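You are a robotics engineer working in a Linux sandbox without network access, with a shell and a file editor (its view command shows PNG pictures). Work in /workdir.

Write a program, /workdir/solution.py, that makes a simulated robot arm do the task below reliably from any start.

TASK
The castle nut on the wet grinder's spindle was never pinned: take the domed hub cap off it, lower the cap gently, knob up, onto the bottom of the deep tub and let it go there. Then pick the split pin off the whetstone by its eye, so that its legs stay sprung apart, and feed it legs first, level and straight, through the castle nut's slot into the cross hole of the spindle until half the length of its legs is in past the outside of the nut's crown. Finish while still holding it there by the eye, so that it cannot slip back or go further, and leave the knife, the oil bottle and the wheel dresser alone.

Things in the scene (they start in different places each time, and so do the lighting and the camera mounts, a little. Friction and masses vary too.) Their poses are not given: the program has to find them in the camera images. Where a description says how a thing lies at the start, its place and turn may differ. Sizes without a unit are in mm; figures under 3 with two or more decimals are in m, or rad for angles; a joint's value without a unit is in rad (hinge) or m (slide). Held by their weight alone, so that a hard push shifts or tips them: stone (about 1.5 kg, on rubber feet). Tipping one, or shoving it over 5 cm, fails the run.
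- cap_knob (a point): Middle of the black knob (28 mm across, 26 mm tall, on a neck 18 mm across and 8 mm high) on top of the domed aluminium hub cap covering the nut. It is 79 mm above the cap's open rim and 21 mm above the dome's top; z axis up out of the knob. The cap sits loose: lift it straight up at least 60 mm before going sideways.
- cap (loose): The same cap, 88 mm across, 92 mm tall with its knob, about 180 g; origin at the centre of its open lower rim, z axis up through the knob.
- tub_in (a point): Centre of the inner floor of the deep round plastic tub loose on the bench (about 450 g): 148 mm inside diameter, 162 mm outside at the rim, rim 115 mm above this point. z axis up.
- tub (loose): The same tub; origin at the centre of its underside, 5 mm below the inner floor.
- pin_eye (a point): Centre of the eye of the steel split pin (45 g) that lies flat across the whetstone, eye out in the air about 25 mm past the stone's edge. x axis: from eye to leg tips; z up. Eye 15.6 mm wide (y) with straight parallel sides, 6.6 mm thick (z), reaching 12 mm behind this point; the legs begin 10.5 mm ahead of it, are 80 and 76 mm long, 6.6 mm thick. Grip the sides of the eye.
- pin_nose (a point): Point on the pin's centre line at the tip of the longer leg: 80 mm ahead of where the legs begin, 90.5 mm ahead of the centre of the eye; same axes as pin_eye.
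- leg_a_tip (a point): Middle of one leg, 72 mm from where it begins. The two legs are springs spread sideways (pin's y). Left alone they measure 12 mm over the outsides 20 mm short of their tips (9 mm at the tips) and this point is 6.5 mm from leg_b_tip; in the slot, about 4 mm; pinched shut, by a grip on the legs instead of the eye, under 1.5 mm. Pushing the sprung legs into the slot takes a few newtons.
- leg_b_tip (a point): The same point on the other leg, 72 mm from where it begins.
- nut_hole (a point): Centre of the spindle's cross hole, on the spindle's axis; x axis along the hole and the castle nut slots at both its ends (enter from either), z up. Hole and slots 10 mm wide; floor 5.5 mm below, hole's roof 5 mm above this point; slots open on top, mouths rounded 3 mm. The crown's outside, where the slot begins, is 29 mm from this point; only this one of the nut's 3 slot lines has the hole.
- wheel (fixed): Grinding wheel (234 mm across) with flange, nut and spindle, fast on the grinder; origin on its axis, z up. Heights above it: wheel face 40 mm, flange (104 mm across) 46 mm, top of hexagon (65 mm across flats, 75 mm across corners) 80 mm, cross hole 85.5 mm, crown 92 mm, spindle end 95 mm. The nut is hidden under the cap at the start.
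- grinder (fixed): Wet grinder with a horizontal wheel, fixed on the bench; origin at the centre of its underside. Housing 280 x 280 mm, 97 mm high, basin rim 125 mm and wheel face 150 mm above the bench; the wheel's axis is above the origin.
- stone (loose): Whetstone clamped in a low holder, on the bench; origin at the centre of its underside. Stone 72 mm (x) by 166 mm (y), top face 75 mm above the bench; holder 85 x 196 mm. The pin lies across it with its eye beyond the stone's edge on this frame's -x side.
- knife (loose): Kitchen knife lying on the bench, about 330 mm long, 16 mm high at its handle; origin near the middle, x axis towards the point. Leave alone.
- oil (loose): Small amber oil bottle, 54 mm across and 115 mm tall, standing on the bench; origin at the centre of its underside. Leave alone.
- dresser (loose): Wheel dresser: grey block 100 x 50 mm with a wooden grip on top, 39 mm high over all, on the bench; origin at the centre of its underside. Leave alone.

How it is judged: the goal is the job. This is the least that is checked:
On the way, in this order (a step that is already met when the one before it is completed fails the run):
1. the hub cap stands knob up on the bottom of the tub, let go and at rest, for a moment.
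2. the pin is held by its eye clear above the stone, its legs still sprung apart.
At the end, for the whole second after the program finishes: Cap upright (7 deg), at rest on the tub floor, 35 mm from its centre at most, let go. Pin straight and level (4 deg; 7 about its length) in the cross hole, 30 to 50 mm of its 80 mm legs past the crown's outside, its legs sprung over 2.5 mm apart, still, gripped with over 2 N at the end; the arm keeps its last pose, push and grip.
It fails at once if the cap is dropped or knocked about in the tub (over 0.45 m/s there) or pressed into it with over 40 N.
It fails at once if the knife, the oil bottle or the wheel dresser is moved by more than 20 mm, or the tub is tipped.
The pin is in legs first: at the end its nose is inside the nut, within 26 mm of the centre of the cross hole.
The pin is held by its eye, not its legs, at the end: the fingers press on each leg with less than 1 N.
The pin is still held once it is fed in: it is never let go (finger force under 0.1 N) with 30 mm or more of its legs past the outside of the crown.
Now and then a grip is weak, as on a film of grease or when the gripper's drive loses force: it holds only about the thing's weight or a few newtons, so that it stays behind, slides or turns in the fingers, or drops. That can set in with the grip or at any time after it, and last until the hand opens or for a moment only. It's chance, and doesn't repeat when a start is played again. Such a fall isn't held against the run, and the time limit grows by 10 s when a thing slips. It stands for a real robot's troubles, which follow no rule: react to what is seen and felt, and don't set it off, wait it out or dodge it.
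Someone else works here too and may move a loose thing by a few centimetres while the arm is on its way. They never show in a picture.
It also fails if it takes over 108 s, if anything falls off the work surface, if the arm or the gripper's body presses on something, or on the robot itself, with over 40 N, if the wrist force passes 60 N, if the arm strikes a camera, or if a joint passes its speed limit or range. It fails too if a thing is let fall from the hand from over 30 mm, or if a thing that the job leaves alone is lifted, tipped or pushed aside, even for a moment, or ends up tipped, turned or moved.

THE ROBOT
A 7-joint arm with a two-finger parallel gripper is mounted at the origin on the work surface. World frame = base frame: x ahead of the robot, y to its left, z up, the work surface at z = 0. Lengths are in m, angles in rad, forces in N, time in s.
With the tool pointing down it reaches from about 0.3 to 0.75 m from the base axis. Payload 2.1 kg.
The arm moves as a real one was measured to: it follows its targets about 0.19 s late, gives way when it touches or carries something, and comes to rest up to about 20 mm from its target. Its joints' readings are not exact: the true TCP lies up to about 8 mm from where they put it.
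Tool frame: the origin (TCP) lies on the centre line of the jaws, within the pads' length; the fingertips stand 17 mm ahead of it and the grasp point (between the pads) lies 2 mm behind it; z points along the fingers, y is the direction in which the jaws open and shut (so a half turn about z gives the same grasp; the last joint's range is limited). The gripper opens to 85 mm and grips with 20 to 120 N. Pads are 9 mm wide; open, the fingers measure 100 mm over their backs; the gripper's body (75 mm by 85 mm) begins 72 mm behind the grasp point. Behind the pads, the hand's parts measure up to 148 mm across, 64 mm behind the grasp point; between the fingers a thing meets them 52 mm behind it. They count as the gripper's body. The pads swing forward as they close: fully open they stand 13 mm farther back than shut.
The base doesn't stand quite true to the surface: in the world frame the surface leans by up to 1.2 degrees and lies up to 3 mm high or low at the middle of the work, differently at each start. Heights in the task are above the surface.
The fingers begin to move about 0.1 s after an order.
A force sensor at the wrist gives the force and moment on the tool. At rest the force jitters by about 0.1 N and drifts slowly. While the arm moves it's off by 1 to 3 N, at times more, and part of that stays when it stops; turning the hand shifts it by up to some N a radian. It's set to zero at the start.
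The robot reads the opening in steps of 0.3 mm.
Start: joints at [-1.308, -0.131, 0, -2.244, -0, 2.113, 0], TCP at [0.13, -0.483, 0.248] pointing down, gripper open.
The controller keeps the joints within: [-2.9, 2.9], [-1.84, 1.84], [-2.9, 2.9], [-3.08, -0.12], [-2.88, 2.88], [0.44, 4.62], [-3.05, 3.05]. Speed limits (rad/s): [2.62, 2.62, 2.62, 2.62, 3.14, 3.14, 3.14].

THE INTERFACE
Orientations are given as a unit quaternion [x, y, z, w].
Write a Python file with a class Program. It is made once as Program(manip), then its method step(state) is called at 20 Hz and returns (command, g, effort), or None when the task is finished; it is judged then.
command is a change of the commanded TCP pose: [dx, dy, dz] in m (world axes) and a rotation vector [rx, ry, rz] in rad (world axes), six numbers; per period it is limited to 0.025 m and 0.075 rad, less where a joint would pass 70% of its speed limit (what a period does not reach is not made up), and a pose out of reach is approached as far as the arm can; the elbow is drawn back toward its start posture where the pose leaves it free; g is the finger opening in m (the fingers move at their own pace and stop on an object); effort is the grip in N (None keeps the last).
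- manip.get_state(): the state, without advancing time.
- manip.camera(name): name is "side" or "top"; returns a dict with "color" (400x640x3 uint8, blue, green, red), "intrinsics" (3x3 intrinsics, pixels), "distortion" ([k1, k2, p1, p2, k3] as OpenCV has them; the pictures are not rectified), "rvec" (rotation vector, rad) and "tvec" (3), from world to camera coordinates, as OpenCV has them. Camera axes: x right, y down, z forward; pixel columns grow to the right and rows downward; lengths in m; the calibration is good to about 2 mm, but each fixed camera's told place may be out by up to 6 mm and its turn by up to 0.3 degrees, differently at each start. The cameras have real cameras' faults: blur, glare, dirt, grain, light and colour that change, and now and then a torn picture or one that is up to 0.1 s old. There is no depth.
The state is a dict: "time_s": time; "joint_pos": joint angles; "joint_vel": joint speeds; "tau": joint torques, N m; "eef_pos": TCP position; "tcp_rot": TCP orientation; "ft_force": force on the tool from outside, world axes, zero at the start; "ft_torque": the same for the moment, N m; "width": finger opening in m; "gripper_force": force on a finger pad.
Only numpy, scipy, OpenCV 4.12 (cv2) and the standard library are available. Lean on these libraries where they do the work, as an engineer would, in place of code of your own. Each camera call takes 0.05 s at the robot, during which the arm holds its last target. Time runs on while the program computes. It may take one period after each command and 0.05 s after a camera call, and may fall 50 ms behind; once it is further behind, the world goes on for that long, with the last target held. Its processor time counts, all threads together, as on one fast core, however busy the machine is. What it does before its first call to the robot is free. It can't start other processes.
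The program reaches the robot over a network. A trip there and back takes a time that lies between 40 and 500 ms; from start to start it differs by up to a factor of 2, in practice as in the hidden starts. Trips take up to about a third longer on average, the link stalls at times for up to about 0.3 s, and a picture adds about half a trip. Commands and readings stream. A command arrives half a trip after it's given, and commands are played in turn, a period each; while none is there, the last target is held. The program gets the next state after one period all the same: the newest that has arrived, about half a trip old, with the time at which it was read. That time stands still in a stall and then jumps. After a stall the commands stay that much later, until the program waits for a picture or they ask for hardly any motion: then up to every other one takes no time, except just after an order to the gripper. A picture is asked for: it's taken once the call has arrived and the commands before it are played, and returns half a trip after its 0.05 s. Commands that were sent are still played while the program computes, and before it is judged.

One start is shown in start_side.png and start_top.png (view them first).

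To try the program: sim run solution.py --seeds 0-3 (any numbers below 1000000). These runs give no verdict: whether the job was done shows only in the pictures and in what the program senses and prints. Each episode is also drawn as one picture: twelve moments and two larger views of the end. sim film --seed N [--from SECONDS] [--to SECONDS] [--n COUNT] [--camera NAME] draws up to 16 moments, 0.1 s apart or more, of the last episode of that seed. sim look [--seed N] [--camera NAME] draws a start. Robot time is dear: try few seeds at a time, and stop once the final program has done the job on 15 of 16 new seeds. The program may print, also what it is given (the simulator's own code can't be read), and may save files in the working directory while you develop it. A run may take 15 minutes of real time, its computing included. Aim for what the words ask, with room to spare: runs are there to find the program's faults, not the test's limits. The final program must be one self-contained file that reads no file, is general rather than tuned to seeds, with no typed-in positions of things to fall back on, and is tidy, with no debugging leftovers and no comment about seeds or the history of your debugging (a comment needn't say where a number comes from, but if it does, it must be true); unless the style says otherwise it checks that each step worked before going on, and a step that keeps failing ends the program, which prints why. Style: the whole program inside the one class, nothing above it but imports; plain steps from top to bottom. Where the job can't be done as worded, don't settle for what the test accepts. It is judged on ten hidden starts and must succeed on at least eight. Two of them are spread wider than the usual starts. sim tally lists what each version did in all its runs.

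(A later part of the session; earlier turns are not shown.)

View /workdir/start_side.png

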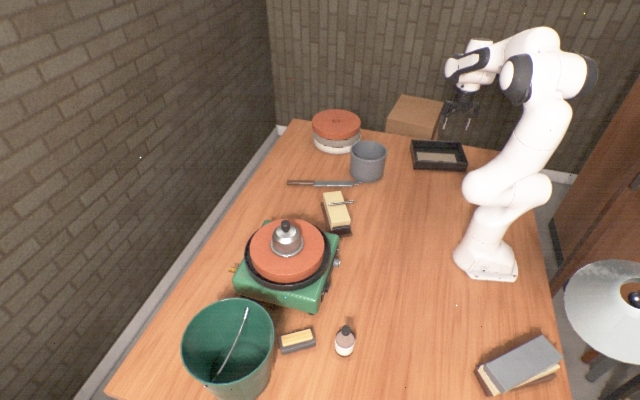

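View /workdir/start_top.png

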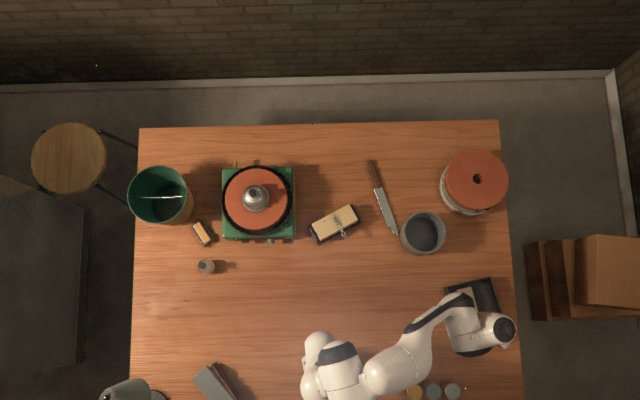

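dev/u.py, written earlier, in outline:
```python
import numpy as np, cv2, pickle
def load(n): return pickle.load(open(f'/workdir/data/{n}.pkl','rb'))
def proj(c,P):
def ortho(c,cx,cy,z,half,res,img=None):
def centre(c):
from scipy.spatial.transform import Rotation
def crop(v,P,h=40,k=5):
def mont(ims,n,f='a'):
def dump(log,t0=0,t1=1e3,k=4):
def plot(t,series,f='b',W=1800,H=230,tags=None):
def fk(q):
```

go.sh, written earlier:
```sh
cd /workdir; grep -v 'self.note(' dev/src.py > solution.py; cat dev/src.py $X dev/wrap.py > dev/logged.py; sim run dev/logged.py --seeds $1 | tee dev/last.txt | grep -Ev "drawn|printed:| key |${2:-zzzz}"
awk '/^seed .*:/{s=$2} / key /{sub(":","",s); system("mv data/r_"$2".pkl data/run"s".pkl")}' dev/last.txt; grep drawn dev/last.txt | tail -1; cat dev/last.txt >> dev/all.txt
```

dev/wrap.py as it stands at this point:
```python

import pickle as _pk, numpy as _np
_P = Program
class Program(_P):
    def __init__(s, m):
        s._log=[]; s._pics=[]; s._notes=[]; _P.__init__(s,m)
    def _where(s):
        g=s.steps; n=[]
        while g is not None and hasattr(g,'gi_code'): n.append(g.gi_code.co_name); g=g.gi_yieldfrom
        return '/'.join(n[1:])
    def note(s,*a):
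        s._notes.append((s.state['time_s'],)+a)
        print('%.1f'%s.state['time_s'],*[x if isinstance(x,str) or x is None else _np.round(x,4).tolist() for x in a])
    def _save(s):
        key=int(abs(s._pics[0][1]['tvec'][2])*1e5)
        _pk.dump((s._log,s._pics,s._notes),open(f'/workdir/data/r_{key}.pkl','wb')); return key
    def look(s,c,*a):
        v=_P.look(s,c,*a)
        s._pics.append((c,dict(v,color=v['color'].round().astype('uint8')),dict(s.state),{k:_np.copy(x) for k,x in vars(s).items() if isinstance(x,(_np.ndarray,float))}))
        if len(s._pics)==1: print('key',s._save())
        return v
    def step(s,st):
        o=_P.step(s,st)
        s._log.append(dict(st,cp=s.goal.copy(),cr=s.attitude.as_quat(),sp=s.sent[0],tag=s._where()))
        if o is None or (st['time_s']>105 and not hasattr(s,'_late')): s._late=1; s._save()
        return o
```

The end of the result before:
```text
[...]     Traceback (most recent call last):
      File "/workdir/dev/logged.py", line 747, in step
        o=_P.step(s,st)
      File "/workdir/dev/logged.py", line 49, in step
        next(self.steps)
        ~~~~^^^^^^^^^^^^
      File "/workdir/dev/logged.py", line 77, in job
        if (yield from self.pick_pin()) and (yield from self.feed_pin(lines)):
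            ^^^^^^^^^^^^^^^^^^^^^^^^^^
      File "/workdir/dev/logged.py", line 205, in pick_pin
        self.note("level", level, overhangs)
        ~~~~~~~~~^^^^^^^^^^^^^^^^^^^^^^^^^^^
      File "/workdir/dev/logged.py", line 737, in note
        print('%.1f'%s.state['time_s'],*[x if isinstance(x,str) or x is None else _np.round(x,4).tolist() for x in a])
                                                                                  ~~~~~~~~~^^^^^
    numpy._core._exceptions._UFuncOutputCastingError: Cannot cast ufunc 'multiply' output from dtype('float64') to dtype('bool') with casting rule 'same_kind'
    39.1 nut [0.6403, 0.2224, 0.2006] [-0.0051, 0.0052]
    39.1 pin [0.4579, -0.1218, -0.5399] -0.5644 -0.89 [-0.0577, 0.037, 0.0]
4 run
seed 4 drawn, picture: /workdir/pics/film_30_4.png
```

```bash
cd /workdir; sed -i 's/_np.round(x,4)/_np.round(_np.asarray(x,float),4)/' dev/wrap.py; bash dev/go.sh 0,1 'offset|shift| tub 0| cap |slot|crown'
```

```text
seed 0: ran (69.91 s, 0.17 s of it while the program computed)
  peaks (forces smoothed over 0.04 s; joint_speed as a share of its limit): {'wrist_N': 11.24, 'joint_speed': 0.4}
    39.2 nut [0.5897, 0.0971, 0.2028] [-0.0051, 0.0055]
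    39.2 pin [0.5321, -0.1932, -0.3316] -0.6698 -0.9122 [-0.0629, -0.0312, 0.0]
    45.0 level 0.079 1.0
    49.3 pin grip 0.0158 118.4601 [0.0011, 0.0008, -0.0007]
    57.4 droop [-0.0007, -0.0001, -0.0014]
    61.1 slew [0.0016, -0.0019, 0.0022]
    68.3 pushed 6.4698 [0.0417, 0.0014, -0.0008] [-0.2058, -0.3686, 0.1421] 0.0158
seed 1: ran (66.72 s, 0.18 s of it while the program computed)
  peaks (forces smoothed over 0.04 s; joint_speed as a share of its limit): {'wrist_N': 12.41, 'joint_speed': 0.42}
    33.0 nut [0.4641, 0.2191, 0.1999] [-0.0027, 0.0062]
    33.0 pin [0.3511, -0.4253, -0.3501] -0.7178 -0.9203 [-0.0596, -0.02, 0.0]
    39.2 level 0.082 1.0
    45.3 pin grip 0.0158 118.3492 [0.0008, -0.0011, -0.0003]
    54.1 droop [0.0006, 0.0007, 0.0003]
    58.3 slew [-0.002, -0.001, 0.0013]
    65.2 pushed 0.2007 [0.0382, 0.0012, -0.0008] [-0.1368, -0.4746, 0.3973] 0.0158
2 run
seed 1 drawn, picture: /workdir/pics/film_32_1.png
```

View /workdir/pics/film_32_1.png

```bash
cd /workdir; sed -i "s/        if o is None or (st/        if o is None and st['time_s']<105: s.look('side')\n        if o is None or (st/" dev/wrap.py; bash dev/go.sh 2-7 'offset|shift| tub 0| cap |slot|crown|level'
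```

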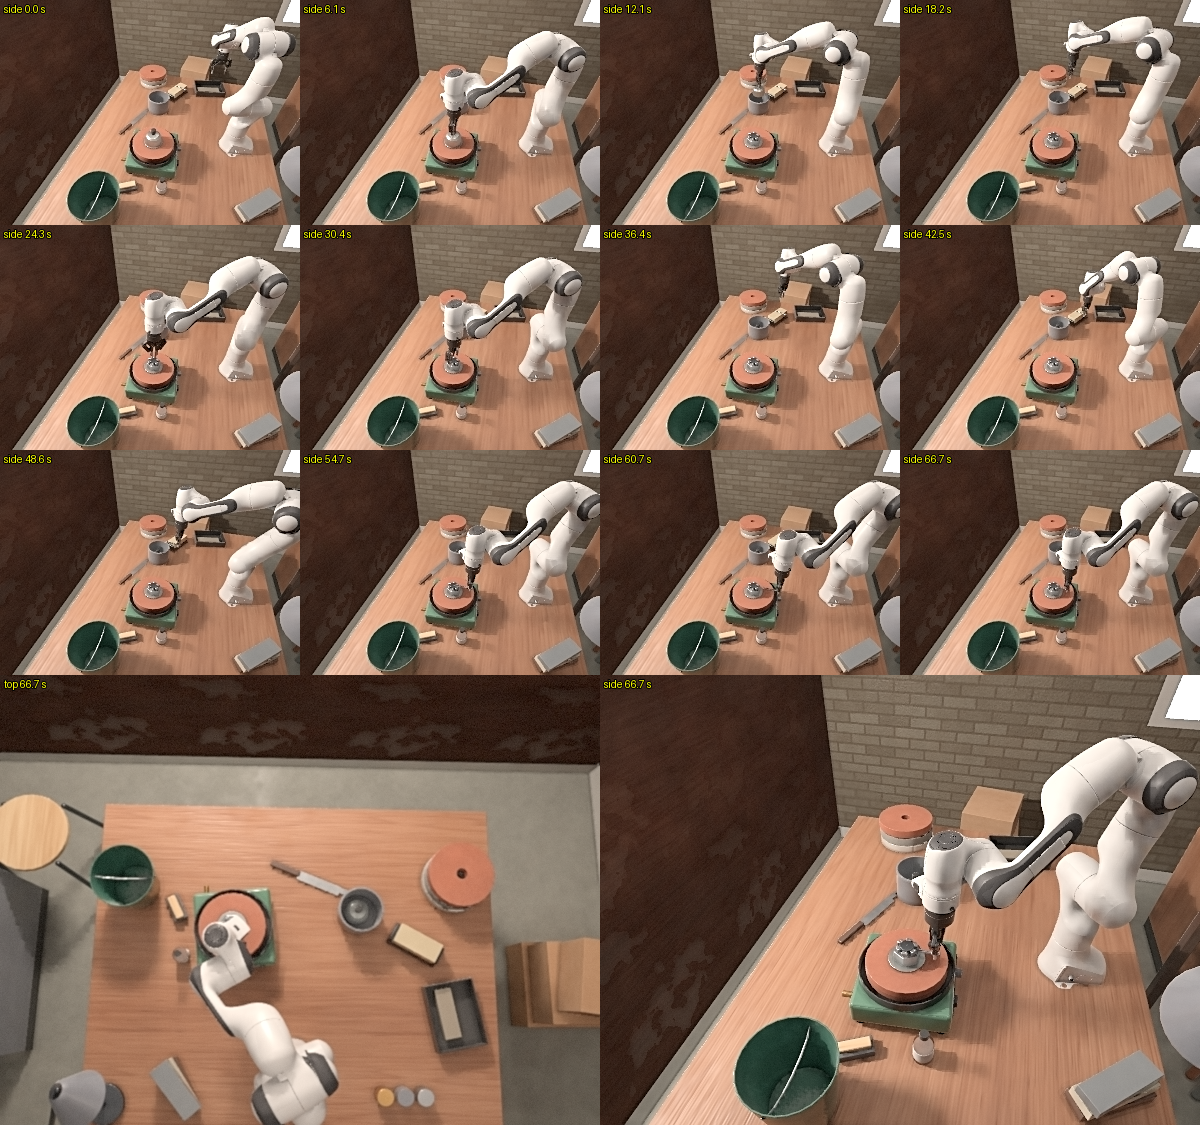

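```text
seed 2: ran (81.22 s, 0.24 s of it while the program computed)
  peaks (forces smoothed over 0.04 s; joint_speed as a share of its limit): {'wrist_N': 11.79, 'joint_speed': 0.46}; upsets: ['tub was moved 19 mm at 14.8 s']
    40.8 nut [0.644, 0.1683, 0.2015] [-0.003, 0.0049]
    40.8 pin [0.4536, -0.3218, -0.0521] -0.7846 -0.8343 [-0.0621, -0.0005, 0.0]
    51.9 pin grip 0.0156 118.5385 [0.0006, -0.0008, 0.0001]
    60.5 droop [-0.0011, -0.0015, -0.0012]
    64.6 slew [0.0019, -0.0008, 0.0028]
    70.8 pushed 24.5903 [0.0122, -0.0007, -0.0031] [-4.3619, -0.2548, 0.6521] 0.0156
    79.1 pushed -35.4097 [0.043, 0.0011, -0.0005] [-0.1732, -0.5289, 0.1882] 0.0156
seed 3: ran (67.48 s, 0.23 s of it while the program computed)
  peaks (forces smoothed over 0.04 s; joint_speed as a share of its limit): {'wrist_N': 9.47, 'joint_speed': 0.38}; upsets: ['tub was moved 25 mm at 11.4 s']
    35.7 nut [0.5195, 0.1579, 0.1968] [-0.0032, 0.0034]
    35.7 pin [0.3709, -0.4386, 0.0949] -0.7932 -0.8832 [-0.0609, -0.0162, 0.0]
    46.3 pin grip 0.0153 118.6703 [0.0009, 0.0001, 0.0001]
    54.9 droop [0.0006, 0.0003, -0.0012]
    58.7 slew [0.0011, -0.0008, 0.0025]
    65.6 pushed 23.3846 [0.0377, -0.0003, 0.0007] [-0.308, -0.3819, 0.391] 0.0153
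seed 4: ran (75.43 s, 0.24 s of it while the program computed)
  peaks (forces smoothed over 0.04 s; joint_speed as a share of its limit): {'wrist_N': 10.78, 'joint_speed': 0.42}
    41.5 nut [0.6403, 0.2224, 0.2007] [-0.0042, 0.005]
    41.5 pin [0.4581, -0.1219, -0.5341] -0.5318 -0.8995 [-0.0576, 0.037, 0.0]
    51.6 pin grip 0.0156 118.6157 [0.0007, 0.0002, 0.0005]
    59.9 droop [0.0004, 0.0002, -0.0003]
    63.9 slew [-0.0004, 0.0007, 0.0004]
    73.3 pushed -28.0311 [0.041, -0.0, 0.0003] [-0.3309, -0.1766, 0.4388] 0.0156
seed 5: stopped at 108.01 s: out of time (108.01 s, 0.19 s of it while the program computed)
  peaks (forces smoothed over 0.04 s; joint_speed as a share of its limit): {'wrist_N': 12.52, 'joint_speed': 0.47}
    36.7 nut [0.4994, 0.2201, 0.2018] [-0.0017, 0.0051]
    36.7 pin [0.3482, -0.3004, -0.05] -0.6589 -0.9035 [-0.0603, -0.0182, 0.0]
    47.8 pin grip 0.0156 118.6711 [0.0003, -0.0004, -0.0002]
    56.4 droop [0.0006, -0.0018, -0.0018]
    60.7 slew [0.0006, 0.0006, 0.0025]
    66.3 pushed 26.6749 [0.0117, -0.0003, -0.004] [-5.393, -1.3649, 0.4986] 0.0156
    73.9 pushed -33.3251 [0.014, 0.0003, -0.0011] [-4.2872, -0.5225, 0.0644] 0.0156
    81.9 pushed 86.6749 [0.0095, -0.0007, -0.0008] [-4.1626, 0.1701, 0.1715] 0.0156
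    89.5 droop [-0.0005, -0.0004, 0.0002]
    93.5 slew [0.001, -0.0001, 0.0027]
    99.4 pushed 26.6749 [0.0121, -0.0002, -0.0063] [-8.3612, -0.802, 1.5764] 0.0156
    107.5 pushed -33.3251 [0.0147, 0.0007, -0.0022] [-8.0738, -0.4692, 0.9841] 0.0156
seed 6: ran (101.35 s, 0.32 s of it while the program computed)
  peaks (forces smoothed over 0.04 s; joint_speed as a share of its limit): {'wrist_N': 11.45, 'joint_speed': 0.47}
    37.6 nut [0.5253, 0.2386, 0.2026] [-0.0042, 0.0047]
    37.6 pin [0.3767, -0.4184, 0.0217] -0.6312 -0.8617 [-0.0599, -0.0328, 0.0]
    48.4 pin grip 0.0158 117.7744 [0.0002, 0.0007, -0.0003]
    57.7 droop [-0.0005, 0.0011, 0.0004]
    61.4 slew [-0.0008, -0.004, 0.0008]
    66.7 pushed -14.4461 [0.0146, 0.0015, -0.002] [-4.0355, -0.6703, 0.8659] 0.0158
    73.5 pushed 45.5539 [0.0119, -0.0013, -0.002] [-4.108, 0.229, 0.3192] 0.0158
    81.4 pushed -74.4461 [0.0095, -0.0, 0.0004] [-4.4232, 0.6295, 0.0017] 0.0158
    88.8 droop [0.0002, -0.0001, 0.0006]
    92.5 slew [-0.0004, 0.0008, 0.0013]
    99.4 pushed -14.4461 [0.0435, 0.0008, -0.0006] [0.0085, -0.5794, 0.2498] 0.0158
seed 7: ran (70.65 s, 0.23 s of it while the program computed)
  peaks (forces smoothed over 0.04 s; joint_speed as a share of its limit): {'wrist_N': 10.82, 'joint_speed': 0.37}
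    34.5 nut [0.4874, 0.1217, 0.2017] [-0.0009, 0.0032]
    34.5 pin [0.4673, -0.3701, 0.1547] -0.7583 -0.8954 [-0.0619, -0.0268, 0.0]
    47.0 pin grip 0.0156 118.5042 [0.0014, -0.0017, -0.0004]
    55.9 droop [-0.0001, 0.0007, -0.0014]
    60.1 slew [0.0004, 0.0007, 0.0028]
    68.8 pushed 14.0778 [0.0393, 0.0001, 0.0005] [-0.4741, -0.2611, 0.1304] 0.0156
6 run
seed 7 drawn, picture: /workdir/pics/film_38_7.png
```

```bash
cd /workdir; cat > dev/v16.py <<'E'
from u import *
import sys
from itertools import groupby
for s in sys.argv[1:]:
    log,pics,notes=load(f'run{s}'); N=[n for n in notes if n[1]=='pushed']
    G=[list(g) for k,g in groupby(range(len(log)),lambda i:'push' in log[i]['tag']) if k]
    for n,I in zip(N,G):
        if abs(n[2])>50: continue
        Z=Rotation.from_euler('z',-n[2],degrees=True); e=log[min(I[-1]+1,len(log)-1)]
        nose=lambda l:Z.apply(l['eef_pos']+Rotation.from_quat(l['tcp_rot']).apply([.0905,0,.004]))
        B=[log[i] for i in I[10:35]]; f0=np.mean([l['ft_force'] for l in B],0); t0=np.mean([l['ft_torque'] for l in B],0)
        print('seed',s,round(n[2]),np.round(n[3]*1e3,1)); o=[]
        for i in I[::2]:
            l=log[i]; p=(nose(l)-nose(e)+n[3])*1e3; F=Z.apply(np.mean([k['ft_force'] for k in log[i-1:i+2]],0)-f0); T=Z.apply(l['ft_torque']-t0)
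            if 2<p[0]<20: o.append('%.1f,%.1f,%.1f|%.1f,%.2f,%.1f'%(*p,F[0],T[0]/.285,F[2]))
        print('  '.join(o[:16]))
E
python3 dev/v16.py 5 6 2 3 4 7
```

```text
seed 5 27 [11.7 -0.3 -4. ]
3.5,0.7,-0.3|0.1,-0.04,-0.1  3.9,0.7,-0.3|0.2,-0.09,0.4  6.1,0.6,-0.2|0.1,-0.13,0.5  8.3,0.5,-0.1|-0.1,-0.16,0.1  10.0,0.5,-0.1|-0.5,-0.29,0.3  10.8,0.4,-0.3|-1.1,-0.52,0.2  11.3,0.1,-1.1|-2.6,-0.56,0.4  11.4,-0.2,-2.4|-2.4,-0.43,0.4  11.8,-0.3,-3.0|-3.8,-0.51,0.4
seed 5 -33 [14.   0.3 -1.1]
2.9,-0.4,-0.8|0.1,0.02,0.0  4.2,-0.1,-0.8|-0.3,-0.02,0.1  6.0,0.2,-0.7|-0.3,-0.07,0.0  7.3,0.4,-0.7|-0.3,-0.01,0.2  8.9,0.6,-0.6|0.0,-0.04,0.1  11.0,0.7,-0.6|0.2,-0.13,-0.1  12.1,0.7,-0.5|0.0,-0.20,-0.0  13.6,0.7,-0.5|-1.0,-0.20,0.2  13.7,0.5,-0.8|-1.7,-0.18,0.3  13.8,0.6,-0.8|-2.5,-0.21,0.1  13.9,0.4,-0.9|-3.3,-0.18,0.2  14.0,0.3,-1.1|-4.2,-0.15,0.5
seed 5 27 [12.1 -0.2 -6.3]
2.1,0.7,-0.3|0.1,-0.00,0.3  2.1,0.7,-0.3|-0.0,-0.00,0.3  6.2,0.7,-0.1|-0.2,-0.06,0.3  7.7,0.6,-0.1|0.1,-0.11,-0.0  9.5,0.6,-0.0|0.1,-0.12,-0.1  10.5,0.6,-0.1|-0.6,-0.38,-0.1  11.0,0.5,-0.5|-1.5,-0.58,0.1  11.4,0.2,-2.1|-3.1,-0.50,0.5  11.5,0.1,-2.9|-5.0,-0.58,1.0  11.8,0.1,-3.8|-6.2,-0.60,1.2  11.8,0.0,-4.6|-6.3,-0.49,1.3  11.9,-0.0,-5.1|-7.0,-0.55,1.8  12.0,-0.1,-5.7|-8.1,-0.55,1.8
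seed 6 -14 [14.6  1.5 -2. ]
2.9,0.6,-0.6|0.3,-0.01,0.3  4.3,0.8,-0.6|0.1,-0.06,-0.2  5.5,1.0,-0.6|-0.0,-0.04,-0.1  7.3,1.3,-0.5|0.0,-0.06,0.0  8.2,1.5,-0.6|-0.2,-0.12,0.0  9.9,1.6,-0.6|-0.4,-0.19,-0.1  11.5,1.6,-0.7|-0.4,-0.20,0.0  12.4,1.6,-0.7|-0.2,-0.22,0.0  14.1,1.6,-0.8|-1.3,-0.28,0.2  14.2,1.4,-1.2|-1.7,-0.26,0.3  14.3,1.5,-1.4|-2.2,-0.33,0.4  14.4,1.6,-1.6|-3.2,-0.40,0.5  14.5,1.5,-1.8|-3.7,-0.37,0.7
seed 6 46 [11.9 -1.3 -2. ]
2.2,0.3,-0.7|0.0,0.02,0.4  3.8,0.2,-0.5|0.0,0.03,0.1  5.6,0.2,-0.3|-0.1,0.05,-0.1  7.4,0.2,-0.1|0.1,0.04,-0.3  9.0,0.1,-0.0|0.5,0.04,-0.1  10.4,0.1,0.1|0.2,0.01,-0.0  11.6,-0.3,-0.1|-1.5,-0.26,0.0  11.7,-0.8,-0.8|-2.6,-0.07,0.2  11.8,-1.2,-1.6|-3.6,0.09,0.4
seed 6 -14 [43.5  0.8 -0.6]
2.5,0.9,-0.7|-0.2,-0.01,-0.1  4.1,1.1,-0.8|0.0,-0.09,0.0  5.2,1.2,-0.9|0.1,-0.18,0.1  6.0,1.2,-0.8|-0.0,-0.16,-0.1  8.3,1.3,-0.8|-0.2,-0.27,0.1  9.6,1.3,-0.7|-0.1,-0.37,-0.1  10.9,1.3,-0.6|-0.2,-0.32,-0.2  12.3,1.3,-0.6|-0.2,-0.39,-0.1  13.1,1.3,-0.6|-0.3,-0.44,-0.3  14.2,1.2,-0.7|-0.0,-0.55,-0.1  16.2,1.5,-0.6|-0.1,-0.60,0.3  17.2,1.6,-0.7|-0.3,-0.68,0.2  19.1,1.7,-0.8|-0.4,-0.70,0.3
seed 2 25 [12.2 -0.7 -3.1]
3.2,0.1,0.1|-0.5,-0.01,0.3  5.8,0.2,0.2|-0.3,0.02,0.1  7.7,0.3,0.1|-0.3,-0.00,-0.3  9.3,0.3,0.1|-0.5,-0.04,-0.1  9.9,0.3,0.1|-0.7,-0.05,-0.0  11.0,0.1,-0.1|-1.1,-0.30,0.2  11.4,-0.2,-0.5|-1.6,-0.39,0.1  11.5,-0.6,-1.4|-2.5,-0.26,0.2  11.6,-0.6,-1.6|-2.9,-0.38,0.4  11.6,-0.6,-1.9|-3.3,-0.30,0.6  11.8,-0.7,-3.0|-4.3,-0.35,0.7
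seed 2 -35 [43.   1.1 -0.5]
2.4,-0.6,1.1|0.2,-0.01,0.1  4.0,0.2,1.0|0.2,-0.09,-0.0  4.0,0.2,1.0|-0.0,-0.09,-0.0  7.1,1.3,0.7|-0.1,-0.20,0.1  8.6,1.6,0.5|-0.1,-0.25,0.5  10.1,1.7,0.3|0.0,-0.40,0.3  11.5,1.7,0.1|-0.1,-0.45,-0.1  12.7,1.7,0.1|-0.2,-0.49,-0.1  14.0,1.6,-0.1|-0.6,-0.46,0.1  14.1,1.6,-0.5|-1.3,-0.53,0.1  14.1,1.8,-0.6|-1.6,-0.60,0.2  14.3,1.8,-0.7|-1.3,-0.65,0.2  18.5,1.8,0.0|0.1,-0.65,-0.1
seed 3 23 [37.7 -0.3  0.7]
2.7,0.6,-0.2|0.1,0.04,-0.1  4.3,0.7,-0.2|0.4,-0.01,-0.1  5.9,0.7,-0.1|0.2,-0.04,-0.2  7.1,0.7,-0.1|0.0,0.01,0.3  8.8,0.7,-0.1|0.0,-0.01,0.0  10.5,0.7,-0.1|0.1,-0.08,-0.2  12.1,0.7,-0.1|0.1,0.01,-0.2  13.8,0.6,-0.0|0.3,-0.10,-0.2  15.5,0.6,0.0|0.0,-0.05,-0.1  17.2,0.5,0.1|-0.0,-0.01,-0.1  18.7,0.4,0.3|0.4,-0.01,0.0
seed 4 -28 [41.  -0.   0.3]
5.6,-1.3,0.1|-0.1,-0.04,-0.1  7.0,-1.2,0.1|-0.1,-0.01,0.2  8.6,-1.1,0.2|-0.3,-0.04,0.1  10.0,-0.8,0.3|-0.3,-0.00,-0.0  10.9,-0.8,0.2|-0.4,-0.01,-0.1  12.3,-0.6,0.2|-0.3,-0.01,0.2  14.5,-0.4,0.3|-0.1,-0.02,-0.1  14.9,-0.4,0.3|-0.1,-0.02,-0.1  18.0,-0.3,0.2|-0.1,-0.06,-0.0  19.5,-0.4,0.1|-0.2,-0.10,-0.2
seed 7 14 [39.3  0.1  0.5]
3.5,1.1,-1.3|-0.4,-0.00,-0.0  4.4,1.1,-1.2|-0.2,-0.05,-0.3  5.8,1.2,-1.1|0.1,-0.07,-0.2  7.3,1.2,-1.0|-0.0,-0.12,0.1  9.2,1.2,-0.8|-0.1,-0.18,-0.1  10.6,1.3,-0.7|-0.2,-0.19,-0.1  12.0,1.3,-0.7|-0.1,-0.24,0.0  13.1,1.3,-0.6|-0.1,-0.34,0.0  14.6,1.4,-0.5|-0.2,-0.31,-0.0  15.6,1.3,-0.5|-0.2,-0.42,-0.2  17.4,1.2,-0.5|-0.2,-0.47,-0.0  18.7,1.1,-0.5|-0.3,-0.48,-0.2
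```

```bash
cd /workdir; cat > dev/x2.py <<'E'

_Q=Program
class Program(_Q):
    def feed_pin(s,lines):
        yaw=lines[1] if lines[0]>.42 else lines[0]
        yield from s.measure_pin(yaw)
        yield from s.travel(*s.aim(yaw,-.025),0,.15); yield from s.settle(.004); s.FEED_DEPTH=.024
        for l,a in ((-1.5,0),(1,0),(0,1.2),(0,-1.5),(-3,0),(-1.5,-1.2),(-1.5,1.2),(0,0)):
            if s.state['time_s']>98: break
            yield from s.glide(*s.aim(yaw,-.014,l/1e3,a/1e3),.08); s.touching=False; yield from s.settle(.005)
            s.note('try',l,a); yield from s.push(yaw,3)
        return True
E
X=dev/x2.py bash dev/go.sh 1,5,6 | grep -E 'seed|try|pushed|droop|slew';  python3 dev/v16.py 1 5 6 | sed -E 's/(^| )[2-8]\.[0-9],[^ ]*//g' | cut -c1-330
```

```text
seed 1: ran (99.62 s, 0.31 s of it while the program computed)
    56.4 droop [0.0008, -0.0014, 0.0011]
    60.4 slew [0.0003, -0.0003, 0.0027]
    63.1 try -1.5 0.0
    66.4 pushed 0.1268 [0.0242, 0.0008, -0.0013] [0.0049, 0.0735, 0.0466] 0.0156
    67.8 try 1.0 0.0
    70.5 pushed 0.1268 [0.0156, 0.0029, -0.004] [-3.3529, -0.6068, 0.6995] 0.0156
    71.8 try 0.0 1.2
    75.2 pushed 0.1268 [0.0213, 0.0013, -0.0009] [-0.6982, -0.1168, -0.0917] 0.0156
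    76.3 try 0.0 -1.5
    80.1 pushed 0.1268 [0.0156, 0.0017, -0.0042] [-3.0363, -0.5505, 0.9221] 0.0156
    81.3 try -3.0 0.0
    84.2 pushed 0.1268 [0.0156, 0.0004, -0.004] [-3.0265, 0.8101, 0.3039] 0.0156
    85.3 try -1.5 -1.2
    89.0 pushed 0.1268 [0.0156, 0.0009, -0.0045] [-3.0222, -0.1952, 1.3405] 0.0156
    90.2 try -1.5 1.2
    93.5 pushed 0.1268 [0.023, 0.0013, -0.0006] [0.0779, -0.1892, 0.1776] 0.0156
    94.7 try 0.0 0.0
    97.7 pushed 0.1268 [0.0156, 0.0016, -0.0038] [-3.0053, -0.4061, 0.9313] 0.0156
seed 5: ran (98.43 s, 0.24 s of it while the program computed)
    56.2 droop [-0.0006, 0.0011, -0.0006]
    60.6 slew [-0.0006, 0.0004, 0.0012]
    63.6 try -1.5 0.0
    66.4 pushed -33.3251 [0.014, 0.0002, -0.0014] [-3.0031, -0.1962, 0.4756] 0.0156
    67.6 try 1.0 0.0
    71.1 pushed -33.3251 [0.0218, 0.0006, -0.0006] [0.2535, -0.0772, -0.109] 0.0156
    72.3 try 0.0 1.2
    75.7 pushed -33.3251 [0.0222, 0.0005, 0.0003] [0.2657, -0.4009, -0.3985] 0.0156
    76.9 try 0.0 -1.5
    79.7 pushed -33.3251 [0.0137, 0.0008, -0.0024] [-3.4263, -0.7893, 0.6084] 0.0156
    80.9 try -3.0 0.0
    83.1 pushed -33.3251 [0.0038, -0.0041, -0.0021] [-3.0914, -1.114, -0.1345] 0.0156
    84.1 try -1.5 -1.2
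    87.0 pushed -33.3251 [0.0138, 0.0002, -0.0021] [-3.4713, -0.438, 0.2571] 0.0156
    88.2 try -1.5 1.2
    91.5 pushed -33.3251 [0.0228, -0.0003, 0.0003] [-0.3721, 0.3034, 0.1712] 0.0156
    92.9 try 0.0 0.0
    96.3 pushed -33.3251 [0.0222, 0.0002, -0.0006] [0.4685, -0.3119, -0.6046] 0.0156
seed 6: ran (97.52 s, 0.32 s of it while the program computed)
    57.7 droop [-0.0005, 0.0011, 0.0004]
    61.4 slew [-0.0008, -0.004, 0.0008]
    64.2 try -1.5 0.0
    66.7 pushed -14.4461 [0.0145, 0.0008, -0.0021] [-3.1779, -0.3142, 0.454] 0.0158
    68.0 try 1.0 0.0
    70.9 pushed -14.4461 [0.0147, 0.0023, -0.0021] [-4.6141, -1.1983, 0.9506] 0.0158
    71.9 try 0.0 1.2
    75.1 pushed -14.4461 [0.0243, 0.0013, 0.0003] [0.1933, -0.7059, 0.1915] 0.0158
    76.2 try 0.0 -1.5
    78.8 pushed -14.4461 [0.0144, 0.0012, -0.003] [-3.9061, -0.9061, 1.0974] 0.0158
    79.8 try -3.0 0.0
    83.1 pushed -14.4461 [0.0246, 0.0004, -0.0005] [0.2105, 0.0717, 0.0318] 0.0158
    84.2 try -1.5 -1.2
    86.8 pushed -14.4461 [0.0144, 0.0004, -0.003] [-3.9026, -0.0814, 0.8673] 0.0158
    87.8 try -1.5 1.2
    91.0 pushed -14.4461 [0.0247, 0.0012, 0.0002] [-0.1505, 0.1365, -0.1451] 0.0158
    92.2 try 0.0 0.0
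    95.5 pushed -14.4461 [0.0251, 0.0016, -0.0005] [-0.4259, -0.2734, 0.4619] 0.0158
seed 6 drawn, picture: /workdir/pics/film_41_6.png
seed 1 0 [24.2  0.8 -1.3]
      10.1,-0.5,-1.0|0.0,0.33,-0.0  11.6,-0.4,-0.9|0.1,0.32,-0.3  13.1,-0.3,-0.9|0.1,0.39,-0.2  14.7,-0.2,-0.9|0.3,0.39,-0.3  15.7,-0.1,-0.9|-0.2,0.46,-0.4  17.4,0.1,-0.8|-0.0,0.35,-0.3  18.3,0.2,-0.8|-0.0,0.36,0.1
seed 1 0 [15.6  2.9 -4. ]
       9.7,2.3,-2.0|-0.5,-0.16,-0.3  11.1,2.5,-2.0|-0.4,-0.25,0.1  11.8,2.5,-2.0|-0.1,-0.30,0.1  14.0,2.7,-2.0|-0.0,-0.49,-0.1  14.9,2.7,-2.0|-1.0,-0.48,0.1  15.4,2.7,-2.9|-2.7,-0.54,0.3  15.5,2.8,-3.6|-3.0,-0.56,0.6
seed 1 0 [21.3  1.3 -0.9]
      9.7,2.1,-0.8|-0.2,-0.08,-0.1  11.2,1.9,-0.7|-0.1,-0.12,-0.2  12.8,1.7,-0.6|-0.1,-0.12,-0.1  14.2,1.6,-0.4|-0.2,-0.15,-0.2  15.7,1.5,-0.3|-0.1,-0.18,-0.0  17.1,1.4,-0.3|-0.3,-0.14,-0.3  18.9,1.3,-0.3|-0.1,-0.13,-0.4  19.8,1.3,-0.3|-0.1,-0.14,-0.3
seed 1 0 [15.6  1.7 -4.2]
      9.4,1.5,-2.4|0.2,-0.00,-0.1  10.9,1.8,-2.4|-0.0,-0.11,-0.4  12.3,1.9,-2.5|0.0,-0.16,-0.2  13.6,1.9,-2.5|-0.0,-0.23,0.1  15.3,1.8,-2.5|-1.0,-0.28,0.1  15.4,1.8,-3.5|-2.4,-0.33,0.4  15.5,1.8,-4.0|-2.9,-0.29,0.8  15.5,1.8,-4.2|-3.0,-0.29,0.7  15.5,1.8,-4.2|-3.0,-0.33,0.8  15.5,1.8,-4.2|-3.1,-0.29,0.9  15.5,1.8,-4.2|-3.0,-0.35
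seed 1 0 [15.6  0.4 -4. ]
     9.2,0.3,-1.4|-0.4,0.12,-0.6  10.6,0.3,-1.4|-0.3,0.16,-0.3  11.3,0.3,-1.3|-0.2,0.19,-0.3  12.8,0.3,-1.2|-0.1,0.18,-0.2  14.6,0.2,-1.2|-0.9,0.30,0.0  15.7,0.3,-1.9|-2.4,0.24,0.5  15.7,0.3,-2.6|-2.7,0.32,0.6  15.6,0.4,-3.6|-3.3,0.32,0.4
seed 1 0 [15.6  0.9 -4.5]
      9.9,1.0,-2.7|-0.1,-0.03,-0.0  11.4,0.9,-2.6|-0.2,-0.01,0.4  12.7,0.8,-2.6|-0.1,0.06,0.3  14.2,0.7,-2.5|0.0,0.04,0.1  15.5,0.8,-2.6|-1.6,-0.16,0.3  15.5,0.8,-3.8|-2.8,-0.02,0.6  15.6,0.9,-4.3|-3.3,-0.07,0.9  15.5,0.9,-4.6|-3.4,-0.14,0.9  15.6,0.9,-4.6|-3.6,-0.16,1.1  15.6,0.9,-4.6|-3.5,-0.16,1.2  15.6,0.9,-4.6|-3.4,-0.14,1.
seed 1 0 [23.   1.3 -0.6]
     9.3,1.7,-0.1|-0.0,-0.03,-0.0  9.5,1.8,-0.1|0.1,-0.02,0.1  12.3,1.8,-0.0|-0.1,-0.10,-0.1  13.9,1.7,0.0|-0.1,-0.15,-0.1  15.5,1.5,0.1|-0.1,-0.12,-0.3  16.4,1.5,0.1|-0.1,-0.17,-0.1  18.2,1.4,0.1|0.2,-0.23,-0.3  20.0,1.4,0.0|0.3,-0.10,-0.4
seed 1 0 [15.6  1.6 -3.8]
      9.5,1.4,-1.7|-0.3,0.03,0.1  11.2,1.7,-1.5|-0.6,-0.10,0.1  12.1,1.8,-1.5|-0.2,-0.18,-0.0  13.5,1.8,-1.4|-0.0,-0.19,-0.1  15.2,1.6,-1.4|-0.9,-0.19,-0.1  15.6,1.5,-2.2|-2.2,-0.21,0.4  15.6,1.6,-3.0|-3.0,-0.27,0.7  15.6,1.6,-3.6|-3.5,-0.27,1.1
seed 5 -33 [14.   0.2 -1.4]
       9.8,-0.1,-1.2|-0.1,0.08,0.2  11.0,-0.2,-1.3|-0.0,0.11,0.1  11.8,-0.3,-1.3|0.0,0.14,0.2  13.1,-0.4,-1.1|-0.7,0.20,-0.0  13.8,-0.3,-1.1|-1.8,0.06,0.2  13.8,-0.2,-1.3|-2.2,0.01,0.2  13.9,0.1,-1.3|-2.7,-0.21,0.4
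seed 5 -33 [21.8  0.6 -0.6]
      10.5,-0.4,-0.8|0.2,0.09,0.3  12.2,-0.2,-0.8|-0.3,0.09,0.3  14.0,0.2,-0.7|-0.1,0.06,0.7  14.3,0.3,-0.7|0.1,0.08,0.8  15.9,0.5,-0.6|-0.3,-0.16,0.3  18.0,0.6,-0.6|-0.4,-0.34,0.1
seed 5 -33 [22.2  0.5  0.3]
      10.2,-0.3,0.8|0.0,-0.02,-0.1  10.2,-0.3,0.8|0.2,-0.02,-0.1  13.9,0.2,0.9|0.1,-0.05,-0.2  15.5,0.4,0.9|0.1,-0.13,0.1  16.4,0.4,0.8|0.0,-0.21,-0.1  18.4,0.4,0.7|-0.1,-0.19,-0.3  19.4,0.5,0.7|0.1,-0.28,-0.5
seed 5 -33 [13.7  0.8 -2.4]
      10.4,-0.1,-1.7|-0.1,0.02,-0.0  12.2,0.1,-1.7|0.1,-0.03,0.1  13.7,0.3,-1.8|-2.1,-0.30,0.3  13.6,0.4,-2.2|-2.8,-0.29,0.4  13.7,0.6,-2.4|-3.4,-0.40,0.6
seed 5 -33 [ 3.8 -4.1 -2.1]
   
seed 5 -33 [13.8  0.2 -2.1]
      9.5,-0.9,-1.3|-0.0,0.19,0.2  11.3,-0.7,-1.3|0.2,0.18,-0.1  13.7,-0.3,-1.4|-2.0,-0.14,0.2  13.7,-0.3,-1.9|-2.7,-0.11,0.2  13.8,-0.1,-2.0|-3.3,-0.32,0.4
seed 5 -33 [22.8 -0.3  0.3]
       10.4,-1.3,0.3|-0.0,0.32,-0.5  12.9,-1.1,0.4|-0.1,0.34,-0.1  14.6,-0.9,0.5|-0.3,0.30,-0.2  16.1,-0.8,0.6|-0.3,0.35,0.1  17.2,-0.6,0.6|-0.3,0.39,-0.1  19.2,-0.5,0.5|-0.3,0.32,-0.1
seed 5 -33 [22.2  0.2 -0.6]
      10.1,-0.8,-0.3|0.0,0.18,0.2  11.9,-0.6,-0.3|-0.3,0.17,0.4  13.8,-0.3,-0.3|-0.3,0.05,0.1  15.4,-0.0,-0.2|-0.1,0.07,0.0  17.0,0.1,-0.2|0.1,0.01,-0.0  18.7,0.1,-0.3|-0.4,-0.08,0.2
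seed 6 -14 [14.5  0.8 -2.1]
     9.6,0.3,-0.7|-0.4,-0.02,0.0  10.7,0.5,-0.7|-0.1,-0.04,0.2  12.1,0.6,-0.9|-0.3,0.00,0.1  13.5,0.8,-1.0|-0.7,-0.00,0.2  14.2,0.8,-1.1|-1.7,-0.02,0.5  14.2,0.8,-1.9|-2.3,-0.15,0.5  14.4,0.9,-2.0|-3.0,-0.26,0.6
seed 6 -14 [14.7  2.3 -2.1]
      9.9,1.4,-0.7|0.3,-0.12,0.2  11.1,1.5,-0.7|-0.1,-0.23,0.2  13.5,1.6,-0.6|-0.8,-0.30,-0.0  14.4,1.7,-1.3|-2.7,-0.55,0.6  14.4,1.9,-1.7|-3.6,-0.53,0.8  14.5,2.1,-1.9|-4.4,-0.58,1.0
seed 6 -14 [24.3  1.3  0.3]
      11.0,1.3,0.9|0.2,-0.07,0.1  12.1,1.3,0.9|0.2,-0.16,-0.0  13.9,1.2,0.9|-0.2,-0.14,0.1  16.0,1.2,0.9|-0.3,-0.31,-0.1  17.7,1.3,0.9|0.0,-0.29,-0.0  18.9,1.2,0.8|0.1,-0.29,0.2
seed 6 -14 [14.4  1.2 -3. ]
     9.0,0.5,-1.7|0.0,-0.04,0.3  10.8,0.7,-1.7|-0.2,-0.03,0.1  12.3,0.8,-1.7|-0.2,-0.04,-0.1  14.2,0.9,-1.7|-2.2,-0.39,0.4  14.2,0.8,-2.5|-2.9,-0.21,0.7  14.3,1.1,-2.8|-3.7,-0.33,0.9
seed 6 -14 [24.6  0.4 -0.5]
     10.2,-0.9,-0.1|-0.2,0.36,-0.1  12.0,-0.8,-0.0|-0.2,0.38,0.1  13.6,-0.8,0.0|-0.6,0.42,-0.2  15.0,-0.6,0.0|-0.5,0.37,0.0  17.0,-0.5,0.1|-0.4,0.36,0.1  18.2,-0.4,0.0|-0.5,0.40,0.0  19.0,-0.3,0.0|-0.1,0.40,-0.3
seed 6 -14 [14.4  0.4 -3. ]
     10.1,-0.1,-1.5|-0.1,0.16,0.1  11.4,-0.0,-1.5|-0.0,0.13,0.4  13.7,0.1,-1.5|-1.4,0.15,0.5  14.2,0.2,-1.9|-3.1,0.07,0.3  14.2,0.2,-2.4|-3.1,-0.01,0.6  14.3,0.3,-2.8|-4.0,-0.20,0.9
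seed 6 -14 [24.7  1.2  0.2]
      11.1,-0.0,1.0|-0.2,0.13,-0.2  13.1,0.0,1.1|0.1,0.11,-0.3  14.3,0.1,1.2|0.0,0.10,-0.2  16.6,0.5,1.3|-0.3,0.04,-0.2  17.9,0.7,1.3|0.2,-0.07,0.0  19.6,0.8,1.1|-0.1,-0.19,-0.2
seed 6 -14 [25.1  1.6 -0.5]
     10.1,1.0,-0.3|-0.1,0.06,-0.0  11.2,1.1,-0.2|-0.2,-0.01,0.4  13.3,1.2,-0.2|-0.6,-0.14,0.5  14.8,1.3,-0.3|-0.8,-0.27,0.5  16.6,1.4,-0.1|-0.1,-0.33,0.3  18.4,1.3,0.0|-0.1,-0.45,-0.1
```

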